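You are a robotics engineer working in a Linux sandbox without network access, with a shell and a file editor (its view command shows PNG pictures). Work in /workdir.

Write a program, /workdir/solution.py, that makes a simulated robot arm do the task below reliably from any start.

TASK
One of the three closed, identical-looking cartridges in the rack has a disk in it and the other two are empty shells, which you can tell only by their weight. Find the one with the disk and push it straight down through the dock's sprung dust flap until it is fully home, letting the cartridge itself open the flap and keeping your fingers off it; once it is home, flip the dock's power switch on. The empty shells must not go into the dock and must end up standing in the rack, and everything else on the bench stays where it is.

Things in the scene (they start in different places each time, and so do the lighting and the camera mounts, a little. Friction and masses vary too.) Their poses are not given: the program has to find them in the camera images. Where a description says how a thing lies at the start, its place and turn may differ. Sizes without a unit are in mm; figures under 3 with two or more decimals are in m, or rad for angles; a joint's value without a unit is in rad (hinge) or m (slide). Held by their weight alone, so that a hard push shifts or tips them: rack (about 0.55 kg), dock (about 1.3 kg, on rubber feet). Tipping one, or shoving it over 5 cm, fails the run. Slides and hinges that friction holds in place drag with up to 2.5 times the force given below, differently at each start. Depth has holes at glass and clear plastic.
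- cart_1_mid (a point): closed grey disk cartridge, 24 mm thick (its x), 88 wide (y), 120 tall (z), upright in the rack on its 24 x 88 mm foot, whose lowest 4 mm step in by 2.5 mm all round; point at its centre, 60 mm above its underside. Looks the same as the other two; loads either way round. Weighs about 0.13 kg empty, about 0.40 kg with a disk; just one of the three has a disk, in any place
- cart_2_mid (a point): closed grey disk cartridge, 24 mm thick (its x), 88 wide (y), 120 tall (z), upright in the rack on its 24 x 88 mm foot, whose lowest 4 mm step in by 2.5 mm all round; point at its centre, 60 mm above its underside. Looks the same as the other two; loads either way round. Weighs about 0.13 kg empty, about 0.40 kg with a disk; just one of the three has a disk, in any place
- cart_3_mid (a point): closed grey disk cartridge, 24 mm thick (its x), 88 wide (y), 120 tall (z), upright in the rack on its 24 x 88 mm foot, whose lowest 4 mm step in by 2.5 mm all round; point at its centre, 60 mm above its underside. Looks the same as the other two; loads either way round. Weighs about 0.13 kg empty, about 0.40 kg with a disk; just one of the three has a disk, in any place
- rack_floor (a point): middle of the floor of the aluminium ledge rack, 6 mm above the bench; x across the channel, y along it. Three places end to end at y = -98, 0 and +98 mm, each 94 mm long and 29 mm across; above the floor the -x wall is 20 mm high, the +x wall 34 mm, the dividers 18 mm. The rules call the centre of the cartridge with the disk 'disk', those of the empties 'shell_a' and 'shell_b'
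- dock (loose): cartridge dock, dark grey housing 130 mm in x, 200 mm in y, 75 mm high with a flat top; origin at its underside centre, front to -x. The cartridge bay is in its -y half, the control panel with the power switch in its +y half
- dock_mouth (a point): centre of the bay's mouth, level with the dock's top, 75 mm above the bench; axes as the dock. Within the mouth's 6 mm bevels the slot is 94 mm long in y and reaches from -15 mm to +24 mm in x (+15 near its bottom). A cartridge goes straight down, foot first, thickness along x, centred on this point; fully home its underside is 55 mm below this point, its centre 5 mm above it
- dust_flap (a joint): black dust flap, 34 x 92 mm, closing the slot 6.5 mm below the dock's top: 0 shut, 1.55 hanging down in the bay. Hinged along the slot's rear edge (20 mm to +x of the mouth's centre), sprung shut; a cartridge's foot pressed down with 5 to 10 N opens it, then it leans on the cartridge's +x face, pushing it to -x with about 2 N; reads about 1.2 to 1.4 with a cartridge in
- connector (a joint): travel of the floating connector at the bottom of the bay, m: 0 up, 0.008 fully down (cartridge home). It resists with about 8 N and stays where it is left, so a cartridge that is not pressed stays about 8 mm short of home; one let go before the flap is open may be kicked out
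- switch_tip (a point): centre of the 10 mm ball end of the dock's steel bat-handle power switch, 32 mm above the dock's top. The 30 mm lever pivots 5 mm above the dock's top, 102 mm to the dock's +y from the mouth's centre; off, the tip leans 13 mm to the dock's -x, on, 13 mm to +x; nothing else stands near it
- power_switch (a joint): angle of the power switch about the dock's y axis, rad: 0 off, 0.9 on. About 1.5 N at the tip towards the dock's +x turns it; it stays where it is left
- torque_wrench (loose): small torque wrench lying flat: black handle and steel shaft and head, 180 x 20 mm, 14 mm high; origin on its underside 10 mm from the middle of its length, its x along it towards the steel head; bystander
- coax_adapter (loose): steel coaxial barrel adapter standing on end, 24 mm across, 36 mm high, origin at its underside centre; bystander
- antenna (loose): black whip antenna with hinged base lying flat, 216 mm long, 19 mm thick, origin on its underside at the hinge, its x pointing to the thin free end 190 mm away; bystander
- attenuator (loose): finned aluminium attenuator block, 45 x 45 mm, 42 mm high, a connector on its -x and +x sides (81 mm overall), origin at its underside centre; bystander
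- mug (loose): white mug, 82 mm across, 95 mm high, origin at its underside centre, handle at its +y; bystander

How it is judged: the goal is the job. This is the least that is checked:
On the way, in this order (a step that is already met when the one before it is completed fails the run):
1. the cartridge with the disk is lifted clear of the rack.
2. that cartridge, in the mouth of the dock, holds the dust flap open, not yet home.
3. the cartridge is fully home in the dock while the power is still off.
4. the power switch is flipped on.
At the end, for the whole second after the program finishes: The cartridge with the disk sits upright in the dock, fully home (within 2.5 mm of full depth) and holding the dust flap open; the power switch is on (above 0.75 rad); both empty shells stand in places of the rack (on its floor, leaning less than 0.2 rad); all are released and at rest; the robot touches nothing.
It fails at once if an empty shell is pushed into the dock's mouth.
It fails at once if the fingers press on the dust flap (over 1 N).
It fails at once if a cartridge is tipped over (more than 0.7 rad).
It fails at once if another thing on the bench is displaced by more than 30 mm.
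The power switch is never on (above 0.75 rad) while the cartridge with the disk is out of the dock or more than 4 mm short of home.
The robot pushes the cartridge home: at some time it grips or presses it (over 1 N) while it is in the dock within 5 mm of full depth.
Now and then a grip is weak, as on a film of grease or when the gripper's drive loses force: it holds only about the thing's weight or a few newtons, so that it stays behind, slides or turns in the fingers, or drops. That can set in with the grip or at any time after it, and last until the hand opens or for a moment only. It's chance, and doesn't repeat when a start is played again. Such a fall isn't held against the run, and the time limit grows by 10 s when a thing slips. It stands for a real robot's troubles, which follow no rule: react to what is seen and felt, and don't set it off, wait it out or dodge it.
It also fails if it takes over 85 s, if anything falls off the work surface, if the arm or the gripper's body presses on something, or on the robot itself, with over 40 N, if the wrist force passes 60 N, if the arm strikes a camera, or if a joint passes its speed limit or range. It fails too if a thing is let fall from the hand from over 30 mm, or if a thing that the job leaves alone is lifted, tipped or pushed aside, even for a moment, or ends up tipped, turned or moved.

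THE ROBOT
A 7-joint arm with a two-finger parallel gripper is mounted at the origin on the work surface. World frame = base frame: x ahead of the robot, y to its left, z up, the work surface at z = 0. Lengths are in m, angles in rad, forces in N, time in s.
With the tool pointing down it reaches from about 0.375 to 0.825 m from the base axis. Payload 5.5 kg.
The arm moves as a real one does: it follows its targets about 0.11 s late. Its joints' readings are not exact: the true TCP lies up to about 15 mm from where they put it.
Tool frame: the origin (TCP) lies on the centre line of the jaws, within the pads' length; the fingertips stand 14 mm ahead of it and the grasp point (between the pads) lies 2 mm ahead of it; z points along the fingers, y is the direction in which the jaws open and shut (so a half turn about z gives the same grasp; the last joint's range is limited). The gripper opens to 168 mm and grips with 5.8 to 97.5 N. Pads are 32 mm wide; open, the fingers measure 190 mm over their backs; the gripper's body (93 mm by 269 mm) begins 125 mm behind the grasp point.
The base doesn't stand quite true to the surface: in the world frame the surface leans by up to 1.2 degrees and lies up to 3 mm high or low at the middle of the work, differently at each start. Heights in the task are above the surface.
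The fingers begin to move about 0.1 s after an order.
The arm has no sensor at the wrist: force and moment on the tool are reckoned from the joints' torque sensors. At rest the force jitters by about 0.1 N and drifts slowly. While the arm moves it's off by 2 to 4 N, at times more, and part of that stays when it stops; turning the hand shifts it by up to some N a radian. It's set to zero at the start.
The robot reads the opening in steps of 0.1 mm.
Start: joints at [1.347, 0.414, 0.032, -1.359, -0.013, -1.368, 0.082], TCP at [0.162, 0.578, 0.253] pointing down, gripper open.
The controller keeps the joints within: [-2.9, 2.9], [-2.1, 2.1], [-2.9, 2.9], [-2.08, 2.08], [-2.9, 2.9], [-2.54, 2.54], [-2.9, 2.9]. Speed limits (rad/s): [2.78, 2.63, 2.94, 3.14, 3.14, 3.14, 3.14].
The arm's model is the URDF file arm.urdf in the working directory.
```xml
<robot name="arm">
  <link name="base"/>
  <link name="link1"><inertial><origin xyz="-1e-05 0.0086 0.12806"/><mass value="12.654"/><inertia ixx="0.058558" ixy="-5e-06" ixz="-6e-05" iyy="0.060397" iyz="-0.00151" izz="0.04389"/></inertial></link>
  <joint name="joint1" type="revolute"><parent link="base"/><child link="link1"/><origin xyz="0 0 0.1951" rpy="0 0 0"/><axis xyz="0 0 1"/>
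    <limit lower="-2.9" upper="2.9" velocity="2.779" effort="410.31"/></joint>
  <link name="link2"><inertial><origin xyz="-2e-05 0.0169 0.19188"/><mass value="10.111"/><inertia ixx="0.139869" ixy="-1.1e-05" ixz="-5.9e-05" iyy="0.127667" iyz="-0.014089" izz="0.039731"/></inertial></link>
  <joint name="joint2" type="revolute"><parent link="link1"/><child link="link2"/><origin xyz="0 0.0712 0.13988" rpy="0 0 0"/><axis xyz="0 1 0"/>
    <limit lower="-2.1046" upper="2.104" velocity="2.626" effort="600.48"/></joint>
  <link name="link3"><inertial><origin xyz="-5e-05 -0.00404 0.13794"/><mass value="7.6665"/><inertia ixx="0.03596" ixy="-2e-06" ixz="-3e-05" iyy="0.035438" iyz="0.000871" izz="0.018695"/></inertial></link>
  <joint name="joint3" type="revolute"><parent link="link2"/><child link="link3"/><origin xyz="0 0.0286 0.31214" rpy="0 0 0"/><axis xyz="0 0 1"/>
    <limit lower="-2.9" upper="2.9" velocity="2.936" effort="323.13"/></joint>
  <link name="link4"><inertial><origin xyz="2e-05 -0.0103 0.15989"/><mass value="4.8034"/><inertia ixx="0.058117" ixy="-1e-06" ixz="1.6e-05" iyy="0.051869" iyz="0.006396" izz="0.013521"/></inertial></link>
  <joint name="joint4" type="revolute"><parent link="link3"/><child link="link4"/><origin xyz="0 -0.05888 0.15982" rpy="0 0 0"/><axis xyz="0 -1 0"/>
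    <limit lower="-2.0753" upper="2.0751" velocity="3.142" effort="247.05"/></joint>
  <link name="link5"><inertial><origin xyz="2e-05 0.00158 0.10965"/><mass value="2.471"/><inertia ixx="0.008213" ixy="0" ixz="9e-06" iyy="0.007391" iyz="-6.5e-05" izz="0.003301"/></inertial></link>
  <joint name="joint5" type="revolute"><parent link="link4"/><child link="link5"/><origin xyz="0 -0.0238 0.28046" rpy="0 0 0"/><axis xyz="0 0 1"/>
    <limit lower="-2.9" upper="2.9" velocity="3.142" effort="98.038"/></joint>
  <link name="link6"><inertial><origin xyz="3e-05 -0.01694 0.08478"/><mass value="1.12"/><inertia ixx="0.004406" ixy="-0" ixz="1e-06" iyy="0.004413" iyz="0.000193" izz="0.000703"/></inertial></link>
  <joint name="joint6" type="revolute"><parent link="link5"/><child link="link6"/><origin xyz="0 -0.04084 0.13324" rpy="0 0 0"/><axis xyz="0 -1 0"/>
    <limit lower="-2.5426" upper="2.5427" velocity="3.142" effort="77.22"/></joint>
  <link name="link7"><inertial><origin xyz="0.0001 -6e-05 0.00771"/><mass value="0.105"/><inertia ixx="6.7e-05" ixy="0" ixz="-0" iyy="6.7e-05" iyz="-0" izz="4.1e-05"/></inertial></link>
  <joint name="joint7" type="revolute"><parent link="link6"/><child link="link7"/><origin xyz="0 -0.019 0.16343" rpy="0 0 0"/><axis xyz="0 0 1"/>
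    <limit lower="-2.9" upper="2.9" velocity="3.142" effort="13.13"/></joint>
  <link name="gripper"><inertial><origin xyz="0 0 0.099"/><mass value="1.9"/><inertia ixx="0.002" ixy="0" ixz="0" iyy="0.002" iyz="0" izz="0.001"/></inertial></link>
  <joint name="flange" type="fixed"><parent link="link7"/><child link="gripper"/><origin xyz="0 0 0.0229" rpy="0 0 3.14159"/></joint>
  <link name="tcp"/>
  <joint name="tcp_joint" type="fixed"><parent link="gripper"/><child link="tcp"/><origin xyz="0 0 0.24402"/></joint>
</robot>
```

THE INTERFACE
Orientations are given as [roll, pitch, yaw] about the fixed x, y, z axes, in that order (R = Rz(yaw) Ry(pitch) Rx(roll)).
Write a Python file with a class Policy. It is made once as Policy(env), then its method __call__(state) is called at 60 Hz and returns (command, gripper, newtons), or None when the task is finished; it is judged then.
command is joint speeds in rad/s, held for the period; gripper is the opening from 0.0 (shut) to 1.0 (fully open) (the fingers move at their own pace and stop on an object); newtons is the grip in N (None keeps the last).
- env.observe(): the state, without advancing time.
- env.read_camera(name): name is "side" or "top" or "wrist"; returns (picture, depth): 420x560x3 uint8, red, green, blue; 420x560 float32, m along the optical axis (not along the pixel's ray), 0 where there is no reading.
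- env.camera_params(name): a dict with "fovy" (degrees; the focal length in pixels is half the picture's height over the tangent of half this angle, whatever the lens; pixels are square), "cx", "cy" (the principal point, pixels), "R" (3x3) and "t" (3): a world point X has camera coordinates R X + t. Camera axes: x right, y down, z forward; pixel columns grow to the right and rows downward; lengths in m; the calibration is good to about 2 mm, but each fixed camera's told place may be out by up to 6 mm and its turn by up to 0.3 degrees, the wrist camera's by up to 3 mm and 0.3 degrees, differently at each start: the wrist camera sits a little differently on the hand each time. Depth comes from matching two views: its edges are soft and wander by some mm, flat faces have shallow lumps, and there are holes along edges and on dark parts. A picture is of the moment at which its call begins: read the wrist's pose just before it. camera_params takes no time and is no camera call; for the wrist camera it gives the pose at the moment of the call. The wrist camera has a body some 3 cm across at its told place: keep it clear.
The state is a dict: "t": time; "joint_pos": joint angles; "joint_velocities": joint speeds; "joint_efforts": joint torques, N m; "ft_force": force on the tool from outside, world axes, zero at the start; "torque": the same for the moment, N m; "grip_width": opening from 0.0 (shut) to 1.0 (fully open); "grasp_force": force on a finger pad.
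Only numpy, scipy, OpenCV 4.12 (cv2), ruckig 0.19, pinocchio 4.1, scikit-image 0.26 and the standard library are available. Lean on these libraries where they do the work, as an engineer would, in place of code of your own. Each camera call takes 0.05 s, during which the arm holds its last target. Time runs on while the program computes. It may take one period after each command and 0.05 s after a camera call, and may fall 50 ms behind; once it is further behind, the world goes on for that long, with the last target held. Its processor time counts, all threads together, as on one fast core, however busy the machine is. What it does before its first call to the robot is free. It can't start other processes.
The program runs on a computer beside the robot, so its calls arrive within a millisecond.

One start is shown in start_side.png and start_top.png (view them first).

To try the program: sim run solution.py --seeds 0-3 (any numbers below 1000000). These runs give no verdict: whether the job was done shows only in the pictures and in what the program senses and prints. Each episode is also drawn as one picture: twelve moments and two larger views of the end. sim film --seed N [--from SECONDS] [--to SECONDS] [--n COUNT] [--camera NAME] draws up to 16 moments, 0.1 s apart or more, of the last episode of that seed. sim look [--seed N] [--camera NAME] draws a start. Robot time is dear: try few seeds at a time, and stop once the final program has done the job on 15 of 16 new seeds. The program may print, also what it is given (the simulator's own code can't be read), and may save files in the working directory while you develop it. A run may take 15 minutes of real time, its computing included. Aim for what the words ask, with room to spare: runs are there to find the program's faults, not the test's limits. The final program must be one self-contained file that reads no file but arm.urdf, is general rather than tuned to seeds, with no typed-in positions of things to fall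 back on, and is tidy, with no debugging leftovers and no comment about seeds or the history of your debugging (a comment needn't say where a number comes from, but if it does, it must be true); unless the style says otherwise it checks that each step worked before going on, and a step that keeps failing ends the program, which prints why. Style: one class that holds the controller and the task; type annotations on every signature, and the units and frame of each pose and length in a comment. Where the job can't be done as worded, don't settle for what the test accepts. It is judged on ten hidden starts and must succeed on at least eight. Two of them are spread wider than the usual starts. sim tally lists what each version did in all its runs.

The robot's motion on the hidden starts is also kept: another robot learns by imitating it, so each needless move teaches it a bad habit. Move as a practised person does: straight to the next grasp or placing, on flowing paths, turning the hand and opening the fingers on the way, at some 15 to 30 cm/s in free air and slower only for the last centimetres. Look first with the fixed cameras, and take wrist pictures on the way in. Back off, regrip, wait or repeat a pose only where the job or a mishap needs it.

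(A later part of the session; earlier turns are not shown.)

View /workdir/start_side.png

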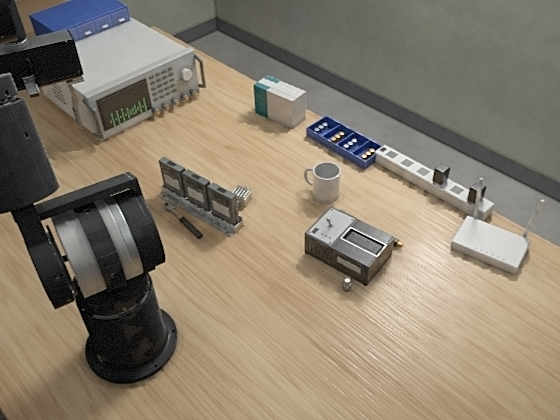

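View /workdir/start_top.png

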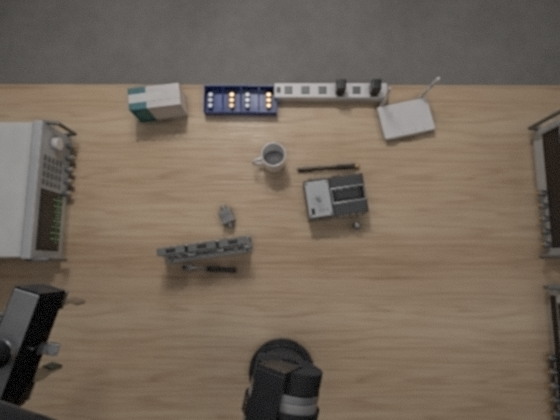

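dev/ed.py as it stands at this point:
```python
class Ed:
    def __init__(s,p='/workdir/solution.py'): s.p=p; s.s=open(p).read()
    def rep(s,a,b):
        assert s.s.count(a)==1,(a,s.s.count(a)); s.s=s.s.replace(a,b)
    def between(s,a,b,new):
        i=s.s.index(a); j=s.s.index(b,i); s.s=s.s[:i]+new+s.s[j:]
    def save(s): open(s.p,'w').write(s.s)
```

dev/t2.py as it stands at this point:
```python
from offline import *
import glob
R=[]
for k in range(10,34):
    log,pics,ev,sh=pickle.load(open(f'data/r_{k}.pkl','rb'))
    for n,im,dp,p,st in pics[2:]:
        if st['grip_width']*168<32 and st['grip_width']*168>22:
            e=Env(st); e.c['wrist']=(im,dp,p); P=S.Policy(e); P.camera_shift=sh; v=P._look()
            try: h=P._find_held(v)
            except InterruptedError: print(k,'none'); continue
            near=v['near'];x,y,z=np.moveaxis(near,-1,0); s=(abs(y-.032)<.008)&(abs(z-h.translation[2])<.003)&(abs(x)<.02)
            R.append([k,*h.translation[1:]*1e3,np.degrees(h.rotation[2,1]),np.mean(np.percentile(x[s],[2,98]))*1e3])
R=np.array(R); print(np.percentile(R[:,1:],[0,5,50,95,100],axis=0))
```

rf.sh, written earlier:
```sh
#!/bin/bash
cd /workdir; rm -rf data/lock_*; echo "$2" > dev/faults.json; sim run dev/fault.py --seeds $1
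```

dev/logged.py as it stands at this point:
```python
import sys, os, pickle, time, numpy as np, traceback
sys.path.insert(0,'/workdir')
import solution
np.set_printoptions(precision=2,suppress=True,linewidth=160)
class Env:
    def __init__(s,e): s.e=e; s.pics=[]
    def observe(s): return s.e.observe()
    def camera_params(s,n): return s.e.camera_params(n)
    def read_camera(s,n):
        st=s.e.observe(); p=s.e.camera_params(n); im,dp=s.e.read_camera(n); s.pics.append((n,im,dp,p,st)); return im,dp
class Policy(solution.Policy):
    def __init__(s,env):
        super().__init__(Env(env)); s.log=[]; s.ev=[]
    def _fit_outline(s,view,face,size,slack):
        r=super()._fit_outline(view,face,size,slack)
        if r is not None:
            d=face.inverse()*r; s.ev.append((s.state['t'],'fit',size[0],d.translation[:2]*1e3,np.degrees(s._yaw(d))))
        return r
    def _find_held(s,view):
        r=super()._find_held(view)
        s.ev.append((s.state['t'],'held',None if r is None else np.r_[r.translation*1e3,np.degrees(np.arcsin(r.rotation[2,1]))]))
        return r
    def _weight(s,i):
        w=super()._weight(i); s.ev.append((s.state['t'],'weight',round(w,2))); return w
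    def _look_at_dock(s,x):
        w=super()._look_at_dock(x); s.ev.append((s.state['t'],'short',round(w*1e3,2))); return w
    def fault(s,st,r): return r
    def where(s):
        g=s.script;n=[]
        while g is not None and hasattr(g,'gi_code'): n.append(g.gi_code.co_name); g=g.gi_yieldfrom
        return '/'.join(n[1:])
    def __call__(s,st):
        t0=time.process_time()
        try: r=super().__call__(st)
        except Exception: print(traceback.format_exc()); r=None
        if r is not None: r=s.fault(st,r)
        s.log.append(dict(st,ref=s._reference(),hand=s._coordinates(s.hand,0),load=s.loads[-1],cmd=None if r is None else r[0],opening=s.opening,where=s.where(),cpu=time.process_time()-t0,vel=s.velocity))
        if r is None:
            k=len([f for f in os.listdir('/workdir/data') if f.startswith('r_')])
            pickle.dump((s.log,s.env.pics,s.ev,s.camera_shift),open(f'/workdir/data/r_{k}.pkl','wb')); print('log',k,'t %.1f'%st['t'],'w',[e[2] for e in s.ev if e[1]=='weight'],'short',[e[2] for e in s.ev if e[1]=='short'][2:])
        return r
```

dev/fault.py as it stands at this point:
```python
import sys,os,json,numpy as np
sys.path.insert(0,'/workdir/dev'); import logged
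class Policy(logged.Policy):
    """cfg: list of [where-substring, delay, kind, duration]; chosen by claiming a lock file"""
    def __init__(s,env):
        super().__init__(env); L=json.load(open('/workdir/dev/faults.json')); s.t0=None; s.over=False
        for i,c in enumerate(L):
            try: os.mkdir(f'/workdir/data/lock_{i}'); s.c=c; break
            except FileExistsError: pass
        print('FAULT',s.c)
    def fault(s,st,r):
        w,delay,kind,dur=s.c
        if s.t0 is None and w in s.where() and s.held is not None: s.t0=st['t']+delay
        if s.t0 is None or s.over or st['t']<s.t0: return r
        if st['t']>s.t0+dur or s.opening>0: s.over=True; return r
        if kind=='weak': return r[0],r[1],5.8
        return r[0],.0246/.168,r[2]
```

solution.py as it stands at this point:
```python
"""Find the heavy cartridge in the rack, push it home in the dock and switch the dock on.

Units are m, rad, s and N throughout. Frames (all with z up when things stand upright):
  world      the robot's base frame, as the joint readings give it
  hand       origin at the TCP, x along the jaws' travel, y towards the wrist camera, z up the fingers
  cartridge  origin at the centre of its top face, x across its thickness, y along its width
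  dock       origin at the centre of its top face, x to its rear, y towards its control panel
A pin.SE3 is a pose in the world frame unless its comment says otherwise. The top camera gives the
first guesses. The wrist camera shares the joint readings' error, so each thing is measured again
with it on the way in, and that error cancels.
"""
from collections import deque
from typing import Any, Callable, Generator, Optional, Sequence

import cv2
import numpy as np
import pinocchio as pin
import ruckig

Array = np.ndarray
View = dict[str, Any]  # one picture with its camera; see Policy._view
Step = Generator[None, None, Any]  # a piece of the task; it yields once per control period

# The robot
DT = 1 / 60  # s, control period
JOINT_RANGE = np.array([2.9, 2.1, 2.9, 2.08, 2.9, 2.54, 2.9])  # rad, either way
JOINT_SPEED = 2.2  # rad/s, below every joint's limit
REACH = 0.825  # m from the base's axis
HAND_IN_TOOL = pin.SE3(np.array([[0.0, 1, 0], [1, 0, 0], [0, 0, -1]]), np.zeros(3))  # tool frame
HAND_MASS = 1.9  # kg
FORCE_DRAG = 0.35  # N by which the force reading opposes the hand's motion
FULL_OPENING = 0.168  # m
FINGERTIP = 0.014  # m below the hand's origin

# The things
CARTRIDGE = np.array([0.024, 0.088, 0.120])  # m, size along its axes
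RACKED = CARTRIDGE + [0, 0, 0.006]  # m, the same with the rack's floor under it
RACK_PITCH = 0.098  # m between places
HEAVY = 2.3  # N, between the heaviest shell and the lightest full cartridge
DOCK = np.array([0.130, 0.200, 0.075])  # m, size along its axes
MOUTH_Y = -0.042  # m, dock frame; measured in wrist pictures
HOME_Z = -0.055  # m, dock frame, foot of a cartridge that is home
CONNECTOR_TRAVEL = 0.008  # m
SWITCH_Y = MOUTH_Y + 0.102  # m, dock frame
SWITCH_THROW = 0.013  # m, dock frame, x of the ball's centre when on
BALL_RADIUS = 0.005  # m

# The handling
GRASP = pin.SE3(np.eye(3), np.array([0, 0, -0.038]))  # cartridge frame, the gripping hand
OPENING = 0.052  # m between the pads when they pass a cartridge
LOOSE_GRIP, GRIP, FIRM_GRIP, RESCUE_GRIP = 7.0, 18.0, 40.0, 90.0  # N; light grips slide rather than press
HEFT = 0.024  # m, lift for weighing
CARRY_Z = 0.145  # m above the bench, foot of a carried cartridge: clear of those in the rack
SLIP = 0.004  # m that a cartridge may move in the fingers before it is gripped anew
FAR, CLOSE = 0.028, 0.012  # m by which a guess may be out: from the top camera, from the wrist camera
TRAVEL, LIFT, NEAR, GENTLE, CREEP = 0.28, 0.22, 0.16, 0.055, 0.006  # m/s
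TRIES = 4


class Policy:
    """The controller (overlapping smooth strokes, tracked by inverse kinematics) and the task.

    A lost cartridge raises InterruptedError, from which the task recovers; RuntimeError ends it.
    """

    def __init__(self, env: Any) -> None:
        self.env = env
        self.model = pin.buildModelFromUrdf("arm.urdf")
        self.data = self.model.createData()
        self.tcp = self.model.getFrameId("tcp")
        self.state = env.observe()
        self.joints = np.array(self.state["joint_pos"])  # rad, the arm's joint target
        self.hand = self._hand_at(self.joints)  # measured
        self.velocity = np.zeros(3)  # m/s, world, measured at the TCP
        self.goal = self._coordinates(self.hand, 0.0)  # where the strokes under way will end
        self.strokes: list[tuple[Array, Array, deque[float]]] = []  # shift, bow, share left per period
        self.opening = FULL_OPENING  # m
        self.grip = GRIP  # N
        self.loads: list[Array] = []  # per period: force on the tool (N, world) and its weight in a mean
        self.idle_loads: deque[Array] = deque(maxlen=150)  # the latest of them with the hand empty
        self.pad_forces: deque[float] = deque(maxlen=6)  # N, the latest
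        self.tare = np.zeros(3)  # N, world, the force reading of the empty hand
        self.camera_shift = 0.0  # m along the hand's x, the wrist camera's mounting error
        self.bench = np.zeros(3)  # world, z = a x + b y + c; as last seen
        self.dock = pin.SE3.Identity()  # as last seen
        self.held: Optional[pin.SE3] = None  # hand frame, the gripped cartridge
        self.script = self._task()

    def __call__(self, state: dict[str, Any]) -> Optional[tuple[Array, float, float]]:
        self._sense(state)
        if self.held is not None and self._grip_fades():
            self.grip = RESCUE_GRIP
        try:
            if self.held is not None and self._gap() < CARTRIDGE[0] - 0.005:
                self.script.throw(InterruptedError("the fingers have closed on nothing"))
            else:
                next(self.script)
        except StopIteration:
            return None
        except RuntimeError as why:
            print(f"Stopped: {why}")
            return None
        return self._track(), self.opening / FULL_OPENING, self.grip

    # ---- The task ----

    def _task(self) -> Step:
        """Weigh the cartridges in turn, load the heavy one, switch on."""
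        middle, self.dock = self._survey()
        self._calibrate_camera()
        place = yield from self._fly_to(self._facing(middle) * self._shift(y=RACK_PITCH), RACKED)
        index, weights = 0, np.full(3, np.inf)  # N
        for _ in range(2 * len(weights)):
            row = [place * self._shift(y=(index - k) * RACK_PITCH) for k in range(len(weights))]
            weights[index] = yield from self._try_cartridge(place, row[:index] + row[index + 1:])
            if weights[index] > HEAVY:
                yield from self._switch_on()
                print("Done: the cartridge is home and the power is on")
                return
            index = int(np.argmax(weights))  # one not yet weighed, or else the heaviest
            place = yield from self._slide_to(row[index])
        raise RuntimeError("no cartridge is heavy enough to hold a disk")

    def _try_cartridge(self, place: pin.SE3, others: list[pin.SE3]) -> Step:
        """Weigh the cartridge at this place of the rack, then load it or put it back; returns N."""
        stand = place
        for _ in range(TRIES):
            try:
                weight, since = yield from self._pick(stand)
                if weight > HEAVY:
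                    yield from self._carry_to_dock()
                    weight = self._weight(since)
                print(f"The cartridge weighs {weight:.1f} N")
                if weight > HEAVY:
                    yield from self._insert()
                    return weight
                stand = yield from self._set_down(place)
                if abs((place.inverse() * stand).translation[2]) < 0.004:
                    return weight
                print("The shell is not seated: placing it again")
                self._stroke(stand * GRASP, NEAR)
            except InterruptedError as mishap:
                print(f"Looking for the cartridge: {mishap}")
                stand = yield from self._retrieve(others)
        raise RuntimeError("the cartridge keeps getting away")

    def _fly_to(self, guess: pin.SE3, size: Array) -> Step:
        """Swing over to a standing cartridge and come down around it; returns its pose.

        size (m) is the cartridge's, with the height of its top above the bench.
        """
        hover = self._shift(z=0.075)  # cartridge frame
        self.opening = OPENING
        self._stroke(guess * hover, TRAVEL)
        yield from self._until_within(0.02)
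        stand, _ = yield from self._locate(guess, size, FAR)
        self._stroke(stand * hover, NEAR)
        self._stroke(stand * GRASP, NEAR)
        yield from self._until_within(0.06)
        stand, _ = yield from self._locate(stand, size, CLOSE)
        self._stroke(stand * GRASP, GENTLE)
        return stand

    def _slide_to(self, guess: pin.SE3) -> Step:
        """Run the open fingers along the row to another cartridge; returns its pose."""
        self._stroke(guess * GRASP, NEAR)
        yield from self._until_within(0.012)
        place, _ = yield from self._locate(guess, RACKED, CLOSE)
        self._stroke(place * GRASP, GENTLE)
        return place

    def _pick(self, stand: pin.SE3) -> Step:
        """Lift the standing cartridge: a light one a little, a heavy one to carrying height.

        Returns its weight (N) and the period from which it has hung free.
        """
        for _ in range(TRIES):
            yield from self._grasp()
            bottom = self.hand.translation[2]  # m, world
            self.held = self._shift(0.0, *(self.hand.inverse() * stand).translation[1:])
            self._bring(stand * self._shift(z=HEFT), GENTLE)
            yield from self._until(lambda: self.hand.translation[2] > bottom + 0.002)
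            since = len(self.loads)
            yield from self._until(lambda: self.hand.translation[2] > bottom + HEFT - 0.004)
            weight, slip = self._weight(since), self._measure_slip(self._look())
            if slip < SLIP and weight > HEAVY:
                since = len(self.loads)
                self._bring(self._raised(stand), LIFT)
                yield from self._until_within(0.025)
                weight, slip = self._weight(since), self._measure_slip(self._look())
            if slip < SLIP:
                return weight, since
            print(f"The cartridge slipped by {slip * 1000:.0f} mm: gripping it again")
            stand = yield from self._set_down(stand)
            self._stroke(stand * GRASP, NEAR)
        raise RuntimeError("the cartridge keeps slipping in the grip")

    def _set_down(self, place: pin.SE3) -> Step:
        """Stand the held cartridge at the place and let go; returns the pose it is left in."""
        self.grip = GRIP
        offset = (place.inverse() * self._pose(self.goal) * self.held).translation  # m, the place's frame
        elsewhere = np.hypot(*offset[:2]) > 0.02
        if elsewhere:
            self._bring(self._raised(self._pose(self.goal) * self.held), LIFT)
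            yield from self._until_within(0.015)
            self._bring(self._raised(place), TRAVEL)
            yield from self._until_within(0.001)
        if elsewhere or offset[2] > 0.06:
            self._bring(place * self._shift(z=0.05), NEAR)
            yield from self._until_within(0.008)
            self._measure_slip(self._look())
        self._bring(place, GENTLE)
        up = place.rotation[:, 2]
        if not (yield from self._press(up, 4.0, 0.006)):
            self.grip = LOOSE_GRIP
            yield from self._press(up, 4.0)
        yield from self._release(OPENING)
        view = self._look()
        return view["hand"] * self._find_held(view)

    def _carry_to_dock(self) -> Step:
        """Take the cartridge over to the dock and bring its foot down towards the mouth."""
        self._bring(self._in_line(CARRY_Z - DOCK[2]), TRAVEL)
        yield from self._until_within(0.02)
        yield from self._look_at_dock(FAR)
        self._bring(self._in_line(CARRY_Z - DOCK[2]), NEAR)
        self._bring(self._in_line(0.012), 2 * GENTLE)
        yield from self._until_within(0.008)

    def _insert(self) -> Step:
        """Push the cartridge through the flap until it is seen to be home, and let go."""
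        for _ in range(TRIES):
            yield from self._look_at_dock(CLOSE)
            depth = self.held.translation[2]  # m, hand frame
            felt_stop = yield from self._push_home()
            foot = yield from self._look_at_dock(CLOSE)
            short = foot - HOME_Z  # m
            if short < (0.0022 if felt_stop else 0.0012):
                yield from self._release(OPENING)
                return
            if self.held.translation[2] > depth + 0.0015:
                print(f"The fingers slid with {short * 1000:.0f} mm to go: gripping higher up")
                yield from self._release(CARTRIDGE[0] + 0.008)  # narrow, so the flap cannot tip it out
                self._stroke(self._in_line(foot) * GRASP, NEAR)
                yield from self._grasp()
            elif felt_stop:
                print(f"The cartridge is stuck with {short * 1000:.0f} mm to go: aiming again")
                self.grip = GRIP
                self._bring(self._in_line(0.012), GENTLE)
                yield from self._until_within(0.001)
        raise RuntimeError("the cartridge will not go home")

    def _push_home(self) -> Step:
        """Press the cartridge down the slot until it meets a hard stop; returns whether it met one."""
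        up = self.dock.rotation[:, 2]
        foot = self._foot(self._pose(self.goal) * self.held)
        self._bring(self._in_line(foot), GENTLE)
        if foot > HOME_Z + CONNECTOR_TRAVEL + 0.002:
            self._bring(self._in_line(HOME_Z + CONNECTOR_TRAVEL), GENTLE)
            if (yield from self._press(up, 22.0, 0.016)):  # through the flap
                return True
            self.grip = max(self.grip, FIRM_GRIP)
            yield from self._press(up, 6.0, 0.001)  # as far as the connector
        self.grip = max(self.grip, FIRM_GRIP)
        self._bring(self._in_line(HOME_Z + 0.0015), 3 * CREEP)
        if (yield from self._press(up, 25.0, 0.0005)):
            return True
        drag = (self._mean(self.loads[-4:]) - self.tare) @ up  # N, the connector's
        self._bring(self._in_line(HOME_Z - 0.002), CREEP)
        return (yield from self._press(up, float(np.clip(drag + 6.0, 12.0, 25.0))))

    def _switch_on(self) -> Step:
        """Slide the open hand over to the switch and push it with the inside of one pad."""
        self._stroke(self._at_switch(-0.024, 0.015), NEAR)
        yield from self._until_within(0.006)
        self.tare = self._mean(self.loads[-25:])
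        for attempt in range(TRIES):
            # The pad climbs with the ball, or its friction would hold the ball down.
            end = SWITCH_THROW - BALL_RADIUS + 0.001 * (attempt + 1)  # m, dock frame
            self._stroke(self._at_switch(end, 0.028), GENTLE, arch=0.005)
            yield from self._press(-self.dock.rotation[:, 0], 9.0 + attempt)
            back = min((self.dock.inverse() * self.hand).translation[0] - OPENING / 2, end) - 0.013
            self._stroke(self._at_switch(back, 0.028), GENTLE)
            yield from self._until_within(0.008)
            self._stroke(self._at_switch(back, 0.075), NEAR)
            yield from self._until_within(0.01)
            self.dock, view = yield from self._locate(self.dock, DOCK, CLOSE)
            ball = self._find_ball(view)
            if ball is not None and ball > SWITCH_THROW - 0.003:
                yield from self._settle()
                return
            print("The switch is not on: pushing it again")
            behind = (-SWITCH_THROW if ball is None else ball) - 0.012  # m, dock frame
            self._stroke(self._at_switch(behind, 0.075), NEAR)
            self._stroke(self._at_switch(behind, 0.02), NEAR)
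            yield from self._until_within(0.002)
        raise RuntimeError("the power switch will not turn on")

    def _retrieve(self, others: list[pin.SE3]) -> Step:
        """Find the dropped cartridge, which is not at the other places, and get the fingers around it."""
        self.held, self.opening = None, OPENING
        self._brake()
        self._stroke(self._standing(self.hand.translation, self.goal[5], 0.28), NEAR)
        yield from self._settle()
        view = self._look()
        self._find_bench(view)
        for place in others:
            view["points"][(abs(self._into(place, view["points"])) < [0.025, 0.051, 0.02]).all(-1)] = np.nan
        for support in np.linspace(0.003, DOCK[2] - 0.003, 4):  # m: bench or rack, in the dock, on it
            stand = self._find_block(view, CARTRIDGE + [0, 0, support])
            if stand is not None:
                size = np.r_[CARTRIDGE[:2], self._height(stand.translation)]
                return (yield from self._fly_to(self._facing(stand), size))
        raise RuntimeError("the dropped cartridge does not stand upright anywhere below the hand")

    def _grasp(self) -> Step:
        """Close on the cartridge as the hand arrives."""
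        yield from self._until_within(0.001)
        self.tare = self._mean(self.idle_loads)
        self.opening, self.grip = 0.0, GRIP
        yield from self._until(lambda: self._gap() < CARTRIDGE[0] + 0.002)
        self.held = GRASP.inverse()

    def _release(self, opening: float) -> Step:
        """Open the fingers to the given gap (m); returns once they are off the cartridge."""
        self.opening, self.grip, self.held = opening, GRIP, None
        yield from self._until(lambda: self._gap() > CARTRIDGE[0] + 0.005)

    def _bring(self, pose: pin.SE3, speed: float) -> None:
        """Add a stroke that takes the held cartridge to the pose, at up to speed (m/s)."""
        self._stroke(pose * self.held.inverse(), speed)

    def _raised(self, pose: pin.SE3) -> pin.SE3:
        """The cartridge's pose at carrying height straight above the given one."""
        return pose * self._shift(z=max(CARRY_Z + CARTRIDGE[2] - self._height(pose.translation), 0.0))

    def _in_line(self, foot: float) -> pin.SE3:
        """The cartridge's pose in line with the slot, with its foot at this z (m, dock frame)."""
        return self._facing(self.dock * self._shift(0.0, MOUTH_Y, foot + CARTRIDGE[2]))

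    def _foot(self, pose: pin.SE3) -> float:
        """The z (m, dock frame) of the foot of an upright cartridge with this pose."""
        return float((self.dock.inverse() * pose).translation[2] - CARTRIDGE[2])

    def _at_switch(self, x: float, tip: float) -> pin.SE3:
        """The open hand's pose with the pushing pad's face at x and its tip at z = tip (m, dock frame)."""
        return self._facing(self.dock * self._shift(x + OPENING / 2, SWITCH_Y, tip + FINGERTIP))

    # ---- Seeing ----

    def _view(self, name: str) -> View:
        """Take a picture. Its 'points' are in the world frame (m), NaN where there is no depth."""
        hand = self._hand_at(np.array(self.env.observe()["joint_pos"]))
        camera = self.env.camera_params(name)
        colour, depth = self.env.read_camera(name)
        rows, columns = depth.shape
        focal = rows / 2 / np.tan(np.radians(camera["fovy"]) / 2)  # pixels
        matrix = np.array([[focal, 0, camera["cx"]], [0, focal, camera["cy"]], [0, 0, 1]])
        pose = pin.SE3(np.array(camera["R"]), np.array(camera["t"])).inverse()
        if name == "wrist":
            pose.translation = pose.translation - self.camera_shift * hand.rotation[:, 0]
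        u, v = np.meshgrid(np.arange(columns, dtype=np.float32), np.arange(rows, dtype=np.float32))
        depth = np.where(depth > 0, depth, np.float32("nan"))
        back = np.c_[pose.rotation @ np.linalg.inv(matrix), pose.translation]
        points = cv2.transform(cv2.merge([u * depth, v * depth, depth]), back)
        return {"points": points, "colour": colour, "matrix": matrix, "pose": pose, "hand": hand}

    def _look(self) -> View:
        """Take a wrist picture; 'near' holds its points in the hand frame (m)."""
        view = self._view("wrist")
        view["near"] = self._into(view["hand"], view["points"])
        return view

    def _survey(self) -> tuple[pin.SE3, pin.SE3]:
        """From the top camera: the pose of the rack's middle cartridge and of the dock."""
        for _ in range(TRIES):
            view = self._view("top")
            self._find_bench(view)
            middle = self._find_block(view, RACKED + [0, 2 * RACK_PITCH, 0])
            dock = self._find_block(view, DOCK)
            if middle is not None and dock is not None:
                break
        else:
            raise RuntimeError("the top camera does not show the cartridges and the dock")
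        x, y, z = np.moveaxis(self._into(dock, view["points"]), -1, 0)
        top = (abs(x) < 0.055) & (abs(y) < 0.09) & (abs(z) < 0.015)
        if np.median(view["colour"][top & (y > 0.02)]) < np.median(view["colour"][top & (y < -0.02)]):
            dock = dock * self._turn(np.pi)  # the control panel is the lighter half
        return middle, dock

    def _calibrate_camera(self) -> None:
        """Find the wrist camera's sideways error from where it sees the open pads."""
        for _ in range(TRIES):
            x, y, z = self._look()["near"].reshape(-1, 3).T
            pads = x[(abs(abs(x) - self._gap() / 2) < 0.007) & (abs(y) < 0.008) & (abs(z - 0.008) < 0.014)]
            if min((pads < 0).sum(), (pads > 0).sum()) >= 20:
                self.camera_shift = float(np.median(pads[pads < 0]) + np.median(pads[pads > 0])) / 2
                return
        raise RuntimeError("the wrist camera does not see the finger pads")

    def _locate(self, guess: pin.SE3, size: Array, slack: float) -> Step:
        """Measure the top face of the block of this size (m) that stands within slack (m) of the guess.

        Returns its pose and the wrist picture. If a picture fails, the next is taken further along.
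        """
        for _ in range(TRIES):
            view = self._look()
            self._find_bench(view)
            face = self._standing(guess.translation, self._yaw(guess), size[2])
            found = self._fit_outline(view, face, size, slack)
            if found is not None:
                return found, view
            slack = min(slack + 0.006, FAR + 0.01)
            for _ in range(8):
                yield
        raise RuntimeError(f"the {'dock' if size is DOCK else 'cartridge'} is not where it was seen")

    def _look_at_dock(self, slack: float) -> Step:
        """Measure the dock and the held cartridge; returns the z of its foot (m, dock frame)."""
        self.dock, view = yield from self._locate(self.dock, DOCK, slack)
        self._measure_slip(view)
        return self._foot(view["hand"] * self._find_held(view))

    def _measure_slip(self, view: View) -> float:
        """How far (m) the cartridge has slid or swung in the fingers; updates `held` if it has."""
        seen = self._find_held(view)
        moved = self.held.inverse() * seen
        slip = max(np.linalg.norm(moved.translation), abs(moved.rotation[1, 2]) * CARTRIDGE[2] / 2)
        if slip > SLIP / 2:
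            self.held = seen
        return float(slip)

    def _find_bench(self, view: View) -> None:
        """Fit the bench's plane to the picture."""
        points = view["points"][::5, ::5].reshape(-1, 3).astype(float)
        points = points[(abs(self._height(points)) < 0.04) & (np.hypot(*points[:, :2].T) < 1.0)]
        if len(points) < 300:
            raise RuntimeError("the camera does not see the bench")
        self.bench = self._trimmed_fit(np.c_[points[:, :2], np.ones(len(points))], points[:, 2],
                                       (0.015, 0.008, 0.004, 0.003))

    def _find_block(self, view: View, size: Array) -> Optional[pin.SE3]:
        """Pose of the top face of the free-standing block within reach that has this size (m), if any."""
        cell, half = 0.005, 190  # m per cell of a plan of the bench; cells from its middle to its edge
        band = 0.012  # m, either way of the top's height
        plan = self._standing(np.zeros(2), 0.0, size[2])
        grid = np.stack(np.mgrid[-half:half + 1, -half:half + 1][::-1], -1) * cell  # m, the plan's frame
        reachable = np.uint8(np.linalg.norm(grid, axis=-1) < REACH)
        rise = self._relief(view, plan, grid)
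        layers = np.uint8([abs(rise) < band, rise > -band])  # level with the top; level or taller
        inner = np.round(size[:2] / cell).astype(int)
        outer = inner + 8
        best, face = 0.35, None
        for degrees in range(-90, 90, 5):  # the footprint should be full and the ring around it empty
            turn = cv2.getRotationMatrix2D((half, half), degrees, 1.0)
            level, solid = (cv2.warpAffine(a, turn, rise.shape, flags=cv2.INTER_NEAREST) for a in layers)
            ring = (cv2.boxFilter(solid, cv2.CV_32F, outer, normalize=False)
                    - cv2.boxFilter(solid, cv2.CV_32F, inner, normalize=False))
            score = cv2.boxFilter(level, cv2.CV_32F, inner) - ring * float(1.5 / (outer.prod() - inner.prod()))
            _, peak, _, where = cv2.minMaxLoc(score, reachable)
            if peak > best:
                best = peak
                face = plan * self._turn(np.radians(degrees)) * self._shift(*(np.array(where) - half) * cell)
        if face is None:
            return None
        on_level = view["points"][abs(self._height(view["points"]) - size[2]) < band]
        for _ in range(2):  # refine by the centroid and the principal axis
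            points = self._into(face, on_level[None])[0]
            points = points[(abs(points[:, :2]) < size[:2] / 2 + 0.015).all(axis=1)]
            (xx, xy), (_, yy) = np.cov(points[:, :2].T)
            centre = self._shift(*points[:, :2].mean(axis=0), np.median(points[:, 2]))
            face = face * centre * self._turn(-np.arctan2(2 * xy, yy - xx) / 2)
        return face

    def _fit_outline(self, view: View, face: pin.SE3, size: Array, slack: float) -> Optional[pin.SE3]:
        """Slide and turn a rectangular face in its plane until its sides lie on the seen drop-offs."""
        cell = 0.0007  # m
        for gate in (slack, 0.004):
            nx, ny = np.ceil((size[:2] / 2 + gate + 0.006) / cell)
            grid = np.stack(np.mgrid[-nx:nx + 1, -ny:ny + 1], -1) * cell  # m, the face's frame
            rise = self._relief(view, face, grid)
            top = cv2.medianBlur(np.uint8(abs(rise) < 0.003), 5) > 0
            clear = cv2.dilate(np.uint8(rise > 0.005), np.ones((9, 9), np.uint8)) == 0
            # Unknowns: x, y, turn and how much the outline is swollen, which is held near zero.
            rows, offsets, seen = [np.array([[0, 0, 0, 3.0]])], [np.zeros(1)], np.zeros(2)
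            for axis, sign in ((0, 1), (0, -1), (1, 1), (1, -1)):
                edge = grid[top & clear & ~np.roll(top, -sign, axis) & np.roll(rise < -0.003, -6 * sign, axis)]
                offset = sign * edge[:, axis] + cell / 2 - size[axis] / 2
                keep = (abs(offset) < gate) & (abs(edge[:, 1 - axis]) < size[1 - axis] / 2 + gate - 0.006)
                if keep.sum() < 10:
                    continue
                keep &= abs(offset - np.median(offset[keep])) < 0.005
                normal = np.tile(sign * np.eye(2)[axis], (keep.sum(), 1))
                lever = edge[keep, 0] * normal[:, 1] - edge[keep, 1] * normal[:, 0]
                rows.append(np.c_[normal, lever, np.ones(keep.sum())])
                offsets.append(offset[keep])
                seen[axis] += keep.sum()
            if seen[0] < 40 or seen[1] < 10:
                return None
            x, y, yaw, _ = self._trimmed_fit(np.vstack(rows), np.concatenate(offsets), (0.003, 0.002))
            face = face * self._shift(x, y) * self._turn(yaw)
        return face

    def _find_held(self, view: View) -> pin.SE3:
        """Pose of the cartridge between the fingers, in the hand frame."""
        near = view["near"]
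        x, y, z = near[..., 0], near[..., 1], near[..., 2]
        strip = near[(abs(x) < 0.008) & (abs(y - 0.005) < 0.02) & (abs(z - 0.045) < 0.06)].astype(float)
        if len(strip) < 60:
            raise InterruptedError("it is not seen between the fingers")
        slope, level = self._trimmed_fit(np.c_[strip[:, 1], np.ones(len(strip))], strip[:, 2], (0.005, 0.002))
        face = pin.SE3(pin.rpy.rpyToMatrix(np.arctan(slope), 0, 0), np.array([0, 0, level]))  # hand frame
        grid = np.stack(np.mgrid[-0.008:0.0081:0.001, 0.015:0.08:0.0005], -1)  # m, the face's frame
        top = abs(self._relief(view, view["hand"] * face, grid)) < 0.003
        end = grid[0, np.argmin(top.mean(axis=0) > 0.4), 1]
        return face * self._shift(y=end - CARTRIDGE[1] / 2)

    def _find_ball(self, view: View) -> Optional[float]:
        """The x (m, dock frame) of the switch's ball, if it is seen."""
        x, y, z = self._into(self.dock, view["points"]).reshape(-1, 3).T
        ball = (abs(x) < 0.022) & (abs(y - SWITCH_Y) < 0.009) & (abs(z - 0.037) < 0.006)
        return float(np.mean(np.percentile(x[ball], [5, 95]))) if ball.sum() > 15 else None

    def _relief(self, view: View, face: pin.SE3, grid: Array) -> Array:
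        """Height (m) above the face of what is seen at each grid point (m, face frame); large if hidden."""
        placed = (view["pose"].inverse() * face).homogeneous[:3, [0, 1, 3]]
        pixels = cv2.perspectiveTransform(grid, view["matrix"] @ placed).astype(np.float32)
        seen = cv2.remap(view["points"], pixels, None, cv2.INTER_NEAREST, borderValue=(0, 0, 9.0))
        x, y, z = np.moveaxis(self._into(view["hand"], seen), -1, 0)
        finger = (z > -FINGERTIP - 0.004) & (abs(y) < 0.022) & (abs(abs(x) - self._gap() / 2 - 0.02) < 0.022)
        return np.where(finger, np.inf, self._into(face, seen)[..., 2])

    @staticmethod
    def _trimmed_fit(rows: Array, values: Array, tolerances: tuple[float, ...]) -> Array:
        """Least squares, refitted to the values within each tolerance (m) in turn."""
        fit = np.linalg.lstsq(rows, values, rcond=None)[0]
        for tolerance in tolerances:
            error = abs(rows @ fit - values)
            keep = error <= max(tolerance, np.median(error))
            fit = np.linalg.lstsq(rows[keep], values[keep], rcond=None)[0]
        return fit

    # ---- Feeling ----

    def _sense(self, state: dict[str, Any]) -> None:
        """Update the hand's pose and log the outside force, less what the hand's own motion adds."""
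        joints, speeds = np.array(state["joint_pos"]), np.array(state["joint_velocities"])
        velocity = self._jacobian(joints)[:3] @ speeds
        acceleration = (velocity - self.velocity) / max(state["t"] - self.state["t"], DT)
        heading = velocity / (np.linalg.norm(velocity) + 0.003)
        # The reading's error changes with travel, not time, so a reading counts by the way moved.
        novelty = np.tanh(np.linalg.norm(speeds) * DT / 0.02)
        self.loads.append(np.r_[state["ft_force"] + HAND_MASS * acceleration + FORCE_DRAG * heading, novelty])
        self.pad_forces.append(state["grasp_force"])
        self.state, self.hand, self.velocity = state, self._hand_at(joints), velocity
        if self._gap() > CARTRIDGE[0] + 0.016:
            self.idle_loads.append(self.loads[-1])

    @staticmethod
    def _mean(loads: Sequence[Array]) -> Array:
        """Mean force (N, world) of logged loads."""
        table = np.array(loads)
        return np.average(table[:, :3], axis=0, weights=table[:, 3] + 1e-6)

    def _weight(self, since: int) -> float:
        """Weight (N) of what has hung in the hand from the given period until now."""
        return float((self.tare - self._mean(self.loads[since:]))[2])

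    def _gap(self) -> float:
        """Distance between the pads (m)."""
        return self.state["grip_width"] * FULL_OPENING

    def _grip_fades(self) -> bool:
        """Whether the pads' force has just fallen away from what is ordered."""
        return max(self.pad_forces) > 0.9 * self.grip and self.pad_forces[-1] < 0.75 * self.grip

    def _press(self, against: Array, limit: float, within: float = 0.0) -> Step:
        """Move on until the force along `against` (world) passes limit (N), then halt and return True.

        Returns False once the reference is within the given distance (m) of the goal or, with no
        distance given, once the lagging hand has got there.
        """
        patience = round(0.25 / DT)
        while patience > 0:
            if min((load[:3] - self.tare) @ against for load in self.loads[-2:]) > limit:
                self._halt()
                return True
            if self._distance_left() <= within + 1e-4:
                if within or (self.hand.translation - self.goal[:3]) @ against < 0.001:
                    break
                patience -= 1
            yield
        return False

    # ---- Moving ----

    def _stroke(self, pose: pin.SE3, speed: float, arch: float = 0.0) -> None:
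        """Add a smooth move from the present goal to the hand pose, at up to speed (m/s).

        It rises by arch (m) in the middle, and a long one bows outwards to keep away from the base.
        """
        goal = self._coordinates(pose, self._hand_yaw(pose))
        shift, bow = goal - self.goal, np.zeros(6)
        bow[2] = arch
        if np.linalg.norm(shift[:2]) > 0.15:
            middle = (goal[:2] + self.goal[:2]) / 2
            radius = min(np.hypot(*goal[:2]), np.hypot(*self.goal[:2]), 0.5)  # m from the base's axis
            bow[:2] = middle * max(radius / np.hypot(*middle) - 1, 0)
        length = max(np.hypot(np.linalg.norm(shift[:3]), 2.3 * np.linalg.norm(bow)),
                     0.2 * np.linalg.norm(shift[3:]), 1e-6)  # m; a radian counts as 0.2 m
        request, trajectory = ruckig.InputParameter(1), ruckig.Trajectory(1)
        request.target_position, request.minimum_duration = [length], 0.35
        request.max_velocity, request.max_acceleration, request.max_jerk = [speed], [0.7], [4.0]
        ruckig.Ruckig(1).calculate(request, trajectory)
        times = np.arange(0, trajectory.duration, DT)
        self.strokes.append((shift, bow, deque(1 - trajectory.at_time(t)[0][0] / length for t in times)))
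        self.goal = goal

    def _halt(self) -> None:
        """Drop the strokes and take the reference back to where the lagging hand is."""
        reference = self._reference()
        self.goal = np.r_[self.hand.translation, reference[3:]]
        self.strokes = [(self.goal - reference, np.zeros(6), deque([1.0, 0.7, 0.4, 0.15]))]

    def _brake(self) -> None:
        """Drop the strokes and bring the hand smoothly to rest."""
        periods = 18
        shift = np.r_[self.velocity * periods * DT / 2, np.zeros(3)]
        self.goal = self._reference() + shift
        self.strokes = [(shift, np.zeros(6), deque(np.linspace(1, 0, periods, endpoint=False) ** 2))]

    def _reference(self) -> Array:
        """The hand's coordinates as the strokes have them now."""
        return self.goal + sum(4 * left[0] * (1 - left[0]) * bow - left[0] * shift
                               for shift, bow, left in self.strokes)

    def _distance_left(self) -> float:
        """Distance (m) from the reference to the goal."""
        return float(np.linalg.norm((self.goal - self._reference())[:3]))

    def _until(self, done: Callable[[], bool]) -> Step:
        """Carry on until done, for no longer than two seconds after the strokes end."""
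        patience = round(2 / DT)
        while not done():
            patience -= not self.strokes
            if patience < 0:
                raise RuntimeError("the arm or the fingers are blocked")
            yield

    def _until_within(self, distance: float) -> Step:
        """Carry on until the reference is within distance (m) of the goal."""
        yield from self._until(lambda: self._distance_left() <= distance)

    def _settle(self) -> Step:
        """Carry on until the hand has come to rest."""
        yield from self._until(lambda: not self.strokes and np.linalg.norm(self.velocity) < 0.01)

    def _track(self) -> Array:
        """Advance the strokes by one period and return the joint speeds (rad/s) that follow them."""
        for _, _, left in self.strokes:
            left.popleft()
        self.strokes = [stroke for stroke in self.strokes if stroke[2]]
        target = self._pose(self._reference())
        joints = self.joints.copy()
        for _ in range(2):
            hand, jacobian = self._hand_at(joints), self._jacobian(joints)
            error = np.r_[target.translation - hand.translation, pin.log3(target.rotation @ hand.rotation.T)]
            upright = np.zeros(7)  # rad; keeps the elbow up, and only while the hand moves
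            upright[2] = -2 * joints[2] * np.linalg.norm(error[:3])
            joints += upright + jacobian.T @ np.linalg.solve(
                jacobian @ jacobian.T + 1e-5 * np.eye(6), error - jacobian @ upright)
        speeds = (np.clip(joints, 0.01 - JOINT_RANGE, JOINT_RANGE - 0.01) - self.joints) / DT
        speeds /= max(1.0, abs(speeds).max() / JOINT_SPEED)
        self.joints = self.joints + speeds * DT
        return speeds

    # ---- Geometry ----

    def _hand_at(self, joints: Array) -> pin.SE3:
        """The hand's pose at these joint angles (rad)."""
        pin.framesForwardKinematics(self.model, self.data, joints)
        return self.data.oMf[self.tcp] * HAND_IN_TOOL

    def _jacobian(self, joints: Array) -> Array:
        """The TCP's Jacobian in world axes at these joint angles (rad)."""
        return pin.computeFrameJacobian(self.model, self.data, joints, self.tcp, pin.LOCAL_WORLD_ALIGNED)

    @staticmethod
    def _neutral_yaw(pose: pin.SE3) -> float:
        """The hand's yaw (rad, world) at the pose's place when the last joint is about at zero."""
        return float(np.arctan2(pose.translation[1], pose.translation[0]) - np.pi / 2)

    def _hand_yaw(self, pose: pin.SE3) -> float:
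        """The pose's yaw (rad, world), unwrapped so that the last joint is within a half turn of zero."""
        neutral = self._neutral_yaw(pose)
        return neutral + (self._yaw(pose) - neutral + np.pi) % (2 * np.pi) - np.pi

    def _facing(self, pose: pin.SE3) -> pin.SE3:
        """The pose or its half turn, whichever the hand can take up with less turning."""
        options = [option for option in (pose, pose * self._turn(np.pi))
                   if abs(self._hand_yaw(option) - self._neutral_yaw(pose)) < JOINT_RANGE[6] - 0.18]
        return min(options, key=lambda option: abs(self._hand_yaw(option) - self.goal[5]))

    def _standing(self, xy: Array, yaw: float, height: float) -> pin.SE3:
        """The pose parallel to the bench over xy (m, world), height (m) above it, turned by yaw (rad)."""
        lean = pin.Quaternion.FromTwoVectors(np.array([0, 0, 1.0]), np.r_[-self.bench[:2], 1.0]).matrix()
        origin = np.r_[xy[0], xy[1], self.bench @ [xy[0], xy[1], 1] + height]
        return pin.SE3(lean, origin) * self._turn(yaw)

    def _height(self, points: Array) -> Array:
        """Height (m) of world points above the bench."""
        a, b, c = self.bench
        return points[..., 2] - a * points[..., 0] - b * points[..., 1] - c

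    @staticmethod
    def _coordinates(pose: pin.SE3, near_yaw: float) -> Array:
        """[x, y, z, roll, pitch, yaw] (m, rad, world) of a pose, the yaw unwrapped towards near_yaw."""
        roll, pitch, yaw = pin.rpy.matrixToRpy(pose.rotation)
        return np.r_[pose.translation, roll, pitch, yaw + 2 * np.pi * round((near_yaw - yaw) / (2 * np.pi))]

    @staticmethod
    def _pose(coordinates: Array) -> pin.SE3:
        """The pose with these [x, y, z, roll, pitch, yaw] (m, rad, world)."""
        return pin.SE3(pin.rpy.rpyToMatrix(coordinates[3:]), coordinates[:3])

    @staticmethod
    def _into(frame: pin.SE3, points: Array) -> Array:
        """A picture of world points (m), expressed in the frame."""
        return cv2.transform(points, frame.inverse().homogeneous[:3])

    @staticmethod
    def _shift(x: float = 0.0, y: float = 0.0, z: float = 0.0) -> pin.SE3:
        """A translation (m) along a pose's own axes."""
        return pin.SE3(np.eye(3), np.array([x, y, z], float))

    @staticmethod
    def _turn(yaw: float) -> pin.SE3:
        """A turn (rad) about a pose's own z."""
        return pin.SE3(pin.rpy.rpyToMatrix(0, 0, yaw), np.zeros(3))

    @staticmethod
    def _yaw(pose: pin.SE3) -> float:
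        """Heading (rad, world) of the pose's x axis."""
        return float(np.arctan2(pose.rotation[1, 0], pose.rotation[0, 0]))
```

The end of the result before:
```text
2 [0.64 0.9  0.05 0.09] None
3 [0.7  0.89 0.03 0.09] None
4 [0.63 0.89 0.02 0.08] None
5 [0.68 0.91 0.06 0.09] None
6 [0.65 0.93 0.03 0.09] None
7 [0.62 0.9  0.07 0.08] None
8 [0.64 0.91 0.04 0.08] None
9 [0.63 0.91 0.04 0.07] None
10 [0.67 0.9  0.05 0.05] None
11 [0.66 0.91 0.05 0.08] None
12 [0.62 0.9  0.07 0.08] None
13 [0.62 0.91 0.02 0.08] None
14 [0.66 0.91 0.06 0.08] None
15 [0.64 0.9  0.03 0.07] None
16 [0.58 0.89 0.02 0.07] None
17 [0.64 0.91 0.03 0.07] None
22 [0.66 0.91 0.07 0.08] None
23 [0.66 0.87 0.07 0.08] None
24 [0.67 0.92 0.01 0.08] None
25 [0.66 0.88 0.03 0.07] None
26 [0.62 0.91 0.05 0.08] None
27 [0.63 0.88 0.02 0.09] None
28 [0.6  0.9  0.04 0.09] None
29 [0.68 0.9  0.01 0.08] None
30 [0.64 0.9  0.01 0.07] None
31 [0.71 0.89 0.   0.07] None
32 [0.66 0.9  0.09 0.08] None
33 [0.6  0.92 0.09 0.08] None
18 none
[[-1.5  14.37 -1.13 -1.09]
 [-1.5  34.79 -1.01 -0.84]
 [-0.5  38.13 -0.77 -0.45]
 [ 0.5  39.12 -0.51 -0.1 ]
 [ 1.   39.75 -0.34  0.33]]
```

```bash
cd /workdir; PYTHONPATH=dev python3 - <<'E'
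from ed import Ed
e=Ed()
e.rep("(abs(y - 0.005) < 0.02) & (abs(z - 0.045)","(abs(y - 0.005) < 0.031) & (abs(z - 0.045)")
e.rep("pose.translation[0]) - np.pi / 2)","pose.translation[0]) - 1.48)")
e.between("    def _facing(","    def _standing(",'''    def _facing(self, pose: pin.SE3, spare: float = 0.1) -> pin.SE3:
        """The pose or its half turn, whichever the hand can take up with less turning.

        For a pose further off, the last joint must keep this much (rad) of its range to spare.
        """
        options = [pose, pose * self._turn(np.pi)]
        if np.linalg.norm(pose.translation[:2] - self.goal[:2]) > 0.12:
            options = [option for option in options
                       if abs(self._hand_yaw(option) - self._neutral_yaw(pose)) < JOINT_RANGE[6] - spare]
        return min(options, key=lambda option: abs(self._hand_yaw(option) - self.goal[5]))

''')
e.rep("        place = yield from self._fly_to(self._facing(middle) * self._shift(y=RACK_PITCH), RACKED)\n","""        first = self._facing(middle, spare=0.33) * self._shift(y=RACK_PITCH)
        place = yield from self._fly_to(first, RACKED)
""")
e.save()
e=Ed('dev/logged.py')
e.between("    def _look_at_dock","    def fault",'''    def _look_at_dock(s,x):
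        w=yield from super()._look_at_dock(x); s.ev.append((s.state['t'],'short',round(w*1e3+55,2))); return w
    def _find_ball(s,v):
        b=super()._find_ball(v); print('ball',b and round(b*1e3,1)); return b
''')
e.save()
e=Ed('dev/fault.py')
e.rep("    def fault(s,st,r):\n","""        s.nw=0
        if s.c[2]=='range': logged.solution.JOINT_RANGE[6]=2.9; s.lim=s.c[3]
    def _facing(s,p,spare=.1):
        return super()._facing(p,spare+(s.lim if s.c[2]=='range' else 0))
    def _weight(s,i):
        w=super()._weight(i); s.nw+=1
        if s.c[2]=='fake' and s.nw<=len(s.c[3]): return s.c[3][s.nw-1]
        return w
    def fault(s,st,r):
        if s.c[2] in('fake','range'): return r
""")
e.between("        super().__init__(env); L=","        print('FAULT'","""        super().__init__(env); L=json.load(open('/workdir/dev/faults.json')); s.t0=None; s.over=False
        s.c=L[0]
""")
e.save()
E
python3 dev/t2.py
f(){ dev/rf.sh $1 "[$2]" | grep -v -e drawn -e '1 run' -e printed; }
f 4 '["_push_home",0.2,"open",3]'
f 10 '["_pick",1.25,"open",0.3]'
f 23 '["_carry",0.5,"open",0.07]'
f 21 '["",0,"fake",[3,3]]'
f 3 '["",0,"fake",[2.1]]'
f 10 '["",0,"range",0.8]'
```

```text
18 none
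[[-1.5  14.26 -0.58 -1.09]
 [-1.5  34.64 -0.48 -0.86]
 [ 0.   38.   -0.29 -0.45]
 [ 0.5  38.96 -0.15 -0.12]
 [ 1.   39.6  -0.06  0.33]]
seed 4: ran (20.53 s)
  peaks (forces smoothed over 0.04 s; joint_speed as a share of its limit): {'wrist_N': 33.29, 'joint_speed': 0.18}
    FAULT ['_push_home', 0.2, 'open', 3]
    The cartridge weighs 4.4 N
    ball 0.7
    The switch is not on: pushing it again
    ball 0.5
    The switch is not on: pushing it again
    ball 8.7
    The switch is not on: pushing it again
    ball 0.0
    The switch is not on: pushing it again
    Stopped: the power switch will not turn on
    log 34 t 19.2 w [4.21, 4.64, 4.41] short [0.7]
seed 10: ran (7.6 s, 0.13 s of it while the program computed)
  peaks (forces smoothed over 0.04 s; joint_speed as a share of its limit): {'wrist_N': 6.54, 'joint_speed': 0.18}
    FAULT ['_pick', 1.25, 'open', 0.3]
    Looking for the cartridge: the fingers have closed on nothing
    Stopped: the dropped cartridge does not stand upright anywhere below the hand
    log 35 t 6.2 w [4.73, 4.92] short []
seed 23: ran (20.87 s)
  peaks (forces smoothed over 0.04 s; joint_speed as a share of its limit): {'wrist_N': 20.58, 'joint_speed': 0.18}
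    FAULT ['_carry', 0.5, 'open', 0.07]
    The cartridge weighs 4.5 N
    ball 3.9
    The switch is not on: pushing it again
    ball -0.5
    The switch is not on: pushing it again
    ball 2.4
    The switch is not on: pushing it again
    ball 5.9
    The switch is not on: pushing it again
    Stopped: the power switch will not turn on
    log 36 t 19.6 w [4.37, 4.48, 4.46] short [0.47]
seed 21: ran (30.07 s, 0.06 s of it while the program computed)
  peaks (forces smoothed over 0.04 s; joint_speed as a share of its limit): {'wrist_N': 21.29, 'joint_speed': 0.2}
    FAULT ['', 0, 'fake', [3, 3]]
    The cartridge weighs 1.4 N
    The cartridge weighs 4.2 N
    ball -1.7
    The switch is not on: pushing it again
    ball 0.0
    The switch is not on: pushing it again
    ball 1.8
    The switch is not on: pushing it again
    ball -1.0
    The switch is not on: pushing it again
    Stopped: the power switch will not turn on
    log 37 t 28.8 w [1.31, 1.22, 1.41, 4.19, 4.31, 4.16] short [85.11, 0.47]
seed 3: ran (30.57 s)
  peaks (forces smoothed over 0.04 s; joint_speed as a share of its limit): {'wrist_N': 21.96, 'joint_speed': 0.24}
    FAULT ['', 0, 'fake', [2.1]]
    The cartridge weighs 2.1 N
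    The cartridge weighs 1.5 N
    The cartridge weighs 1.0 N
    The cartridge weighs 4.1 N
    ball 4.8
    The switch is not on: pushing it again
    ball -0.9
    The switch is not on: pushing it again
    ball -0.3
    The switch is not on: pushing it again
    ball 6.1
    The switch is not on: pushing it again
    Stopped: the power switch will not turn on
    log 38 t 29.3 w [4.2, 1.47, 1.03, 4.37, 4.36, 4.06] short [0.53]
seed 10: ran (21.84 s, 0.06 s of it while the program computed)
  peaks (forces smoothed over 0.04 s; joint_speed as a share of its limit): {'wrist_N': 19.82, 'joint_speed': 0.21}
    FAULT ['', 0, 'range', 0.8]
    The cartridge weighs 4.6 N
    ball -0.4
    The switch is not on: pushing it again
    ball 3.2
    The switch is not on: pushing it again
    ball 4.8
    The switch is not on: pushing it again
    ball 4.3
    The switch is not on: pushing it again
    Stopped: the power switch will not turn on
    log 39 t 20.5 w [4.68, 5.05, 4.61] short [0.52]
```

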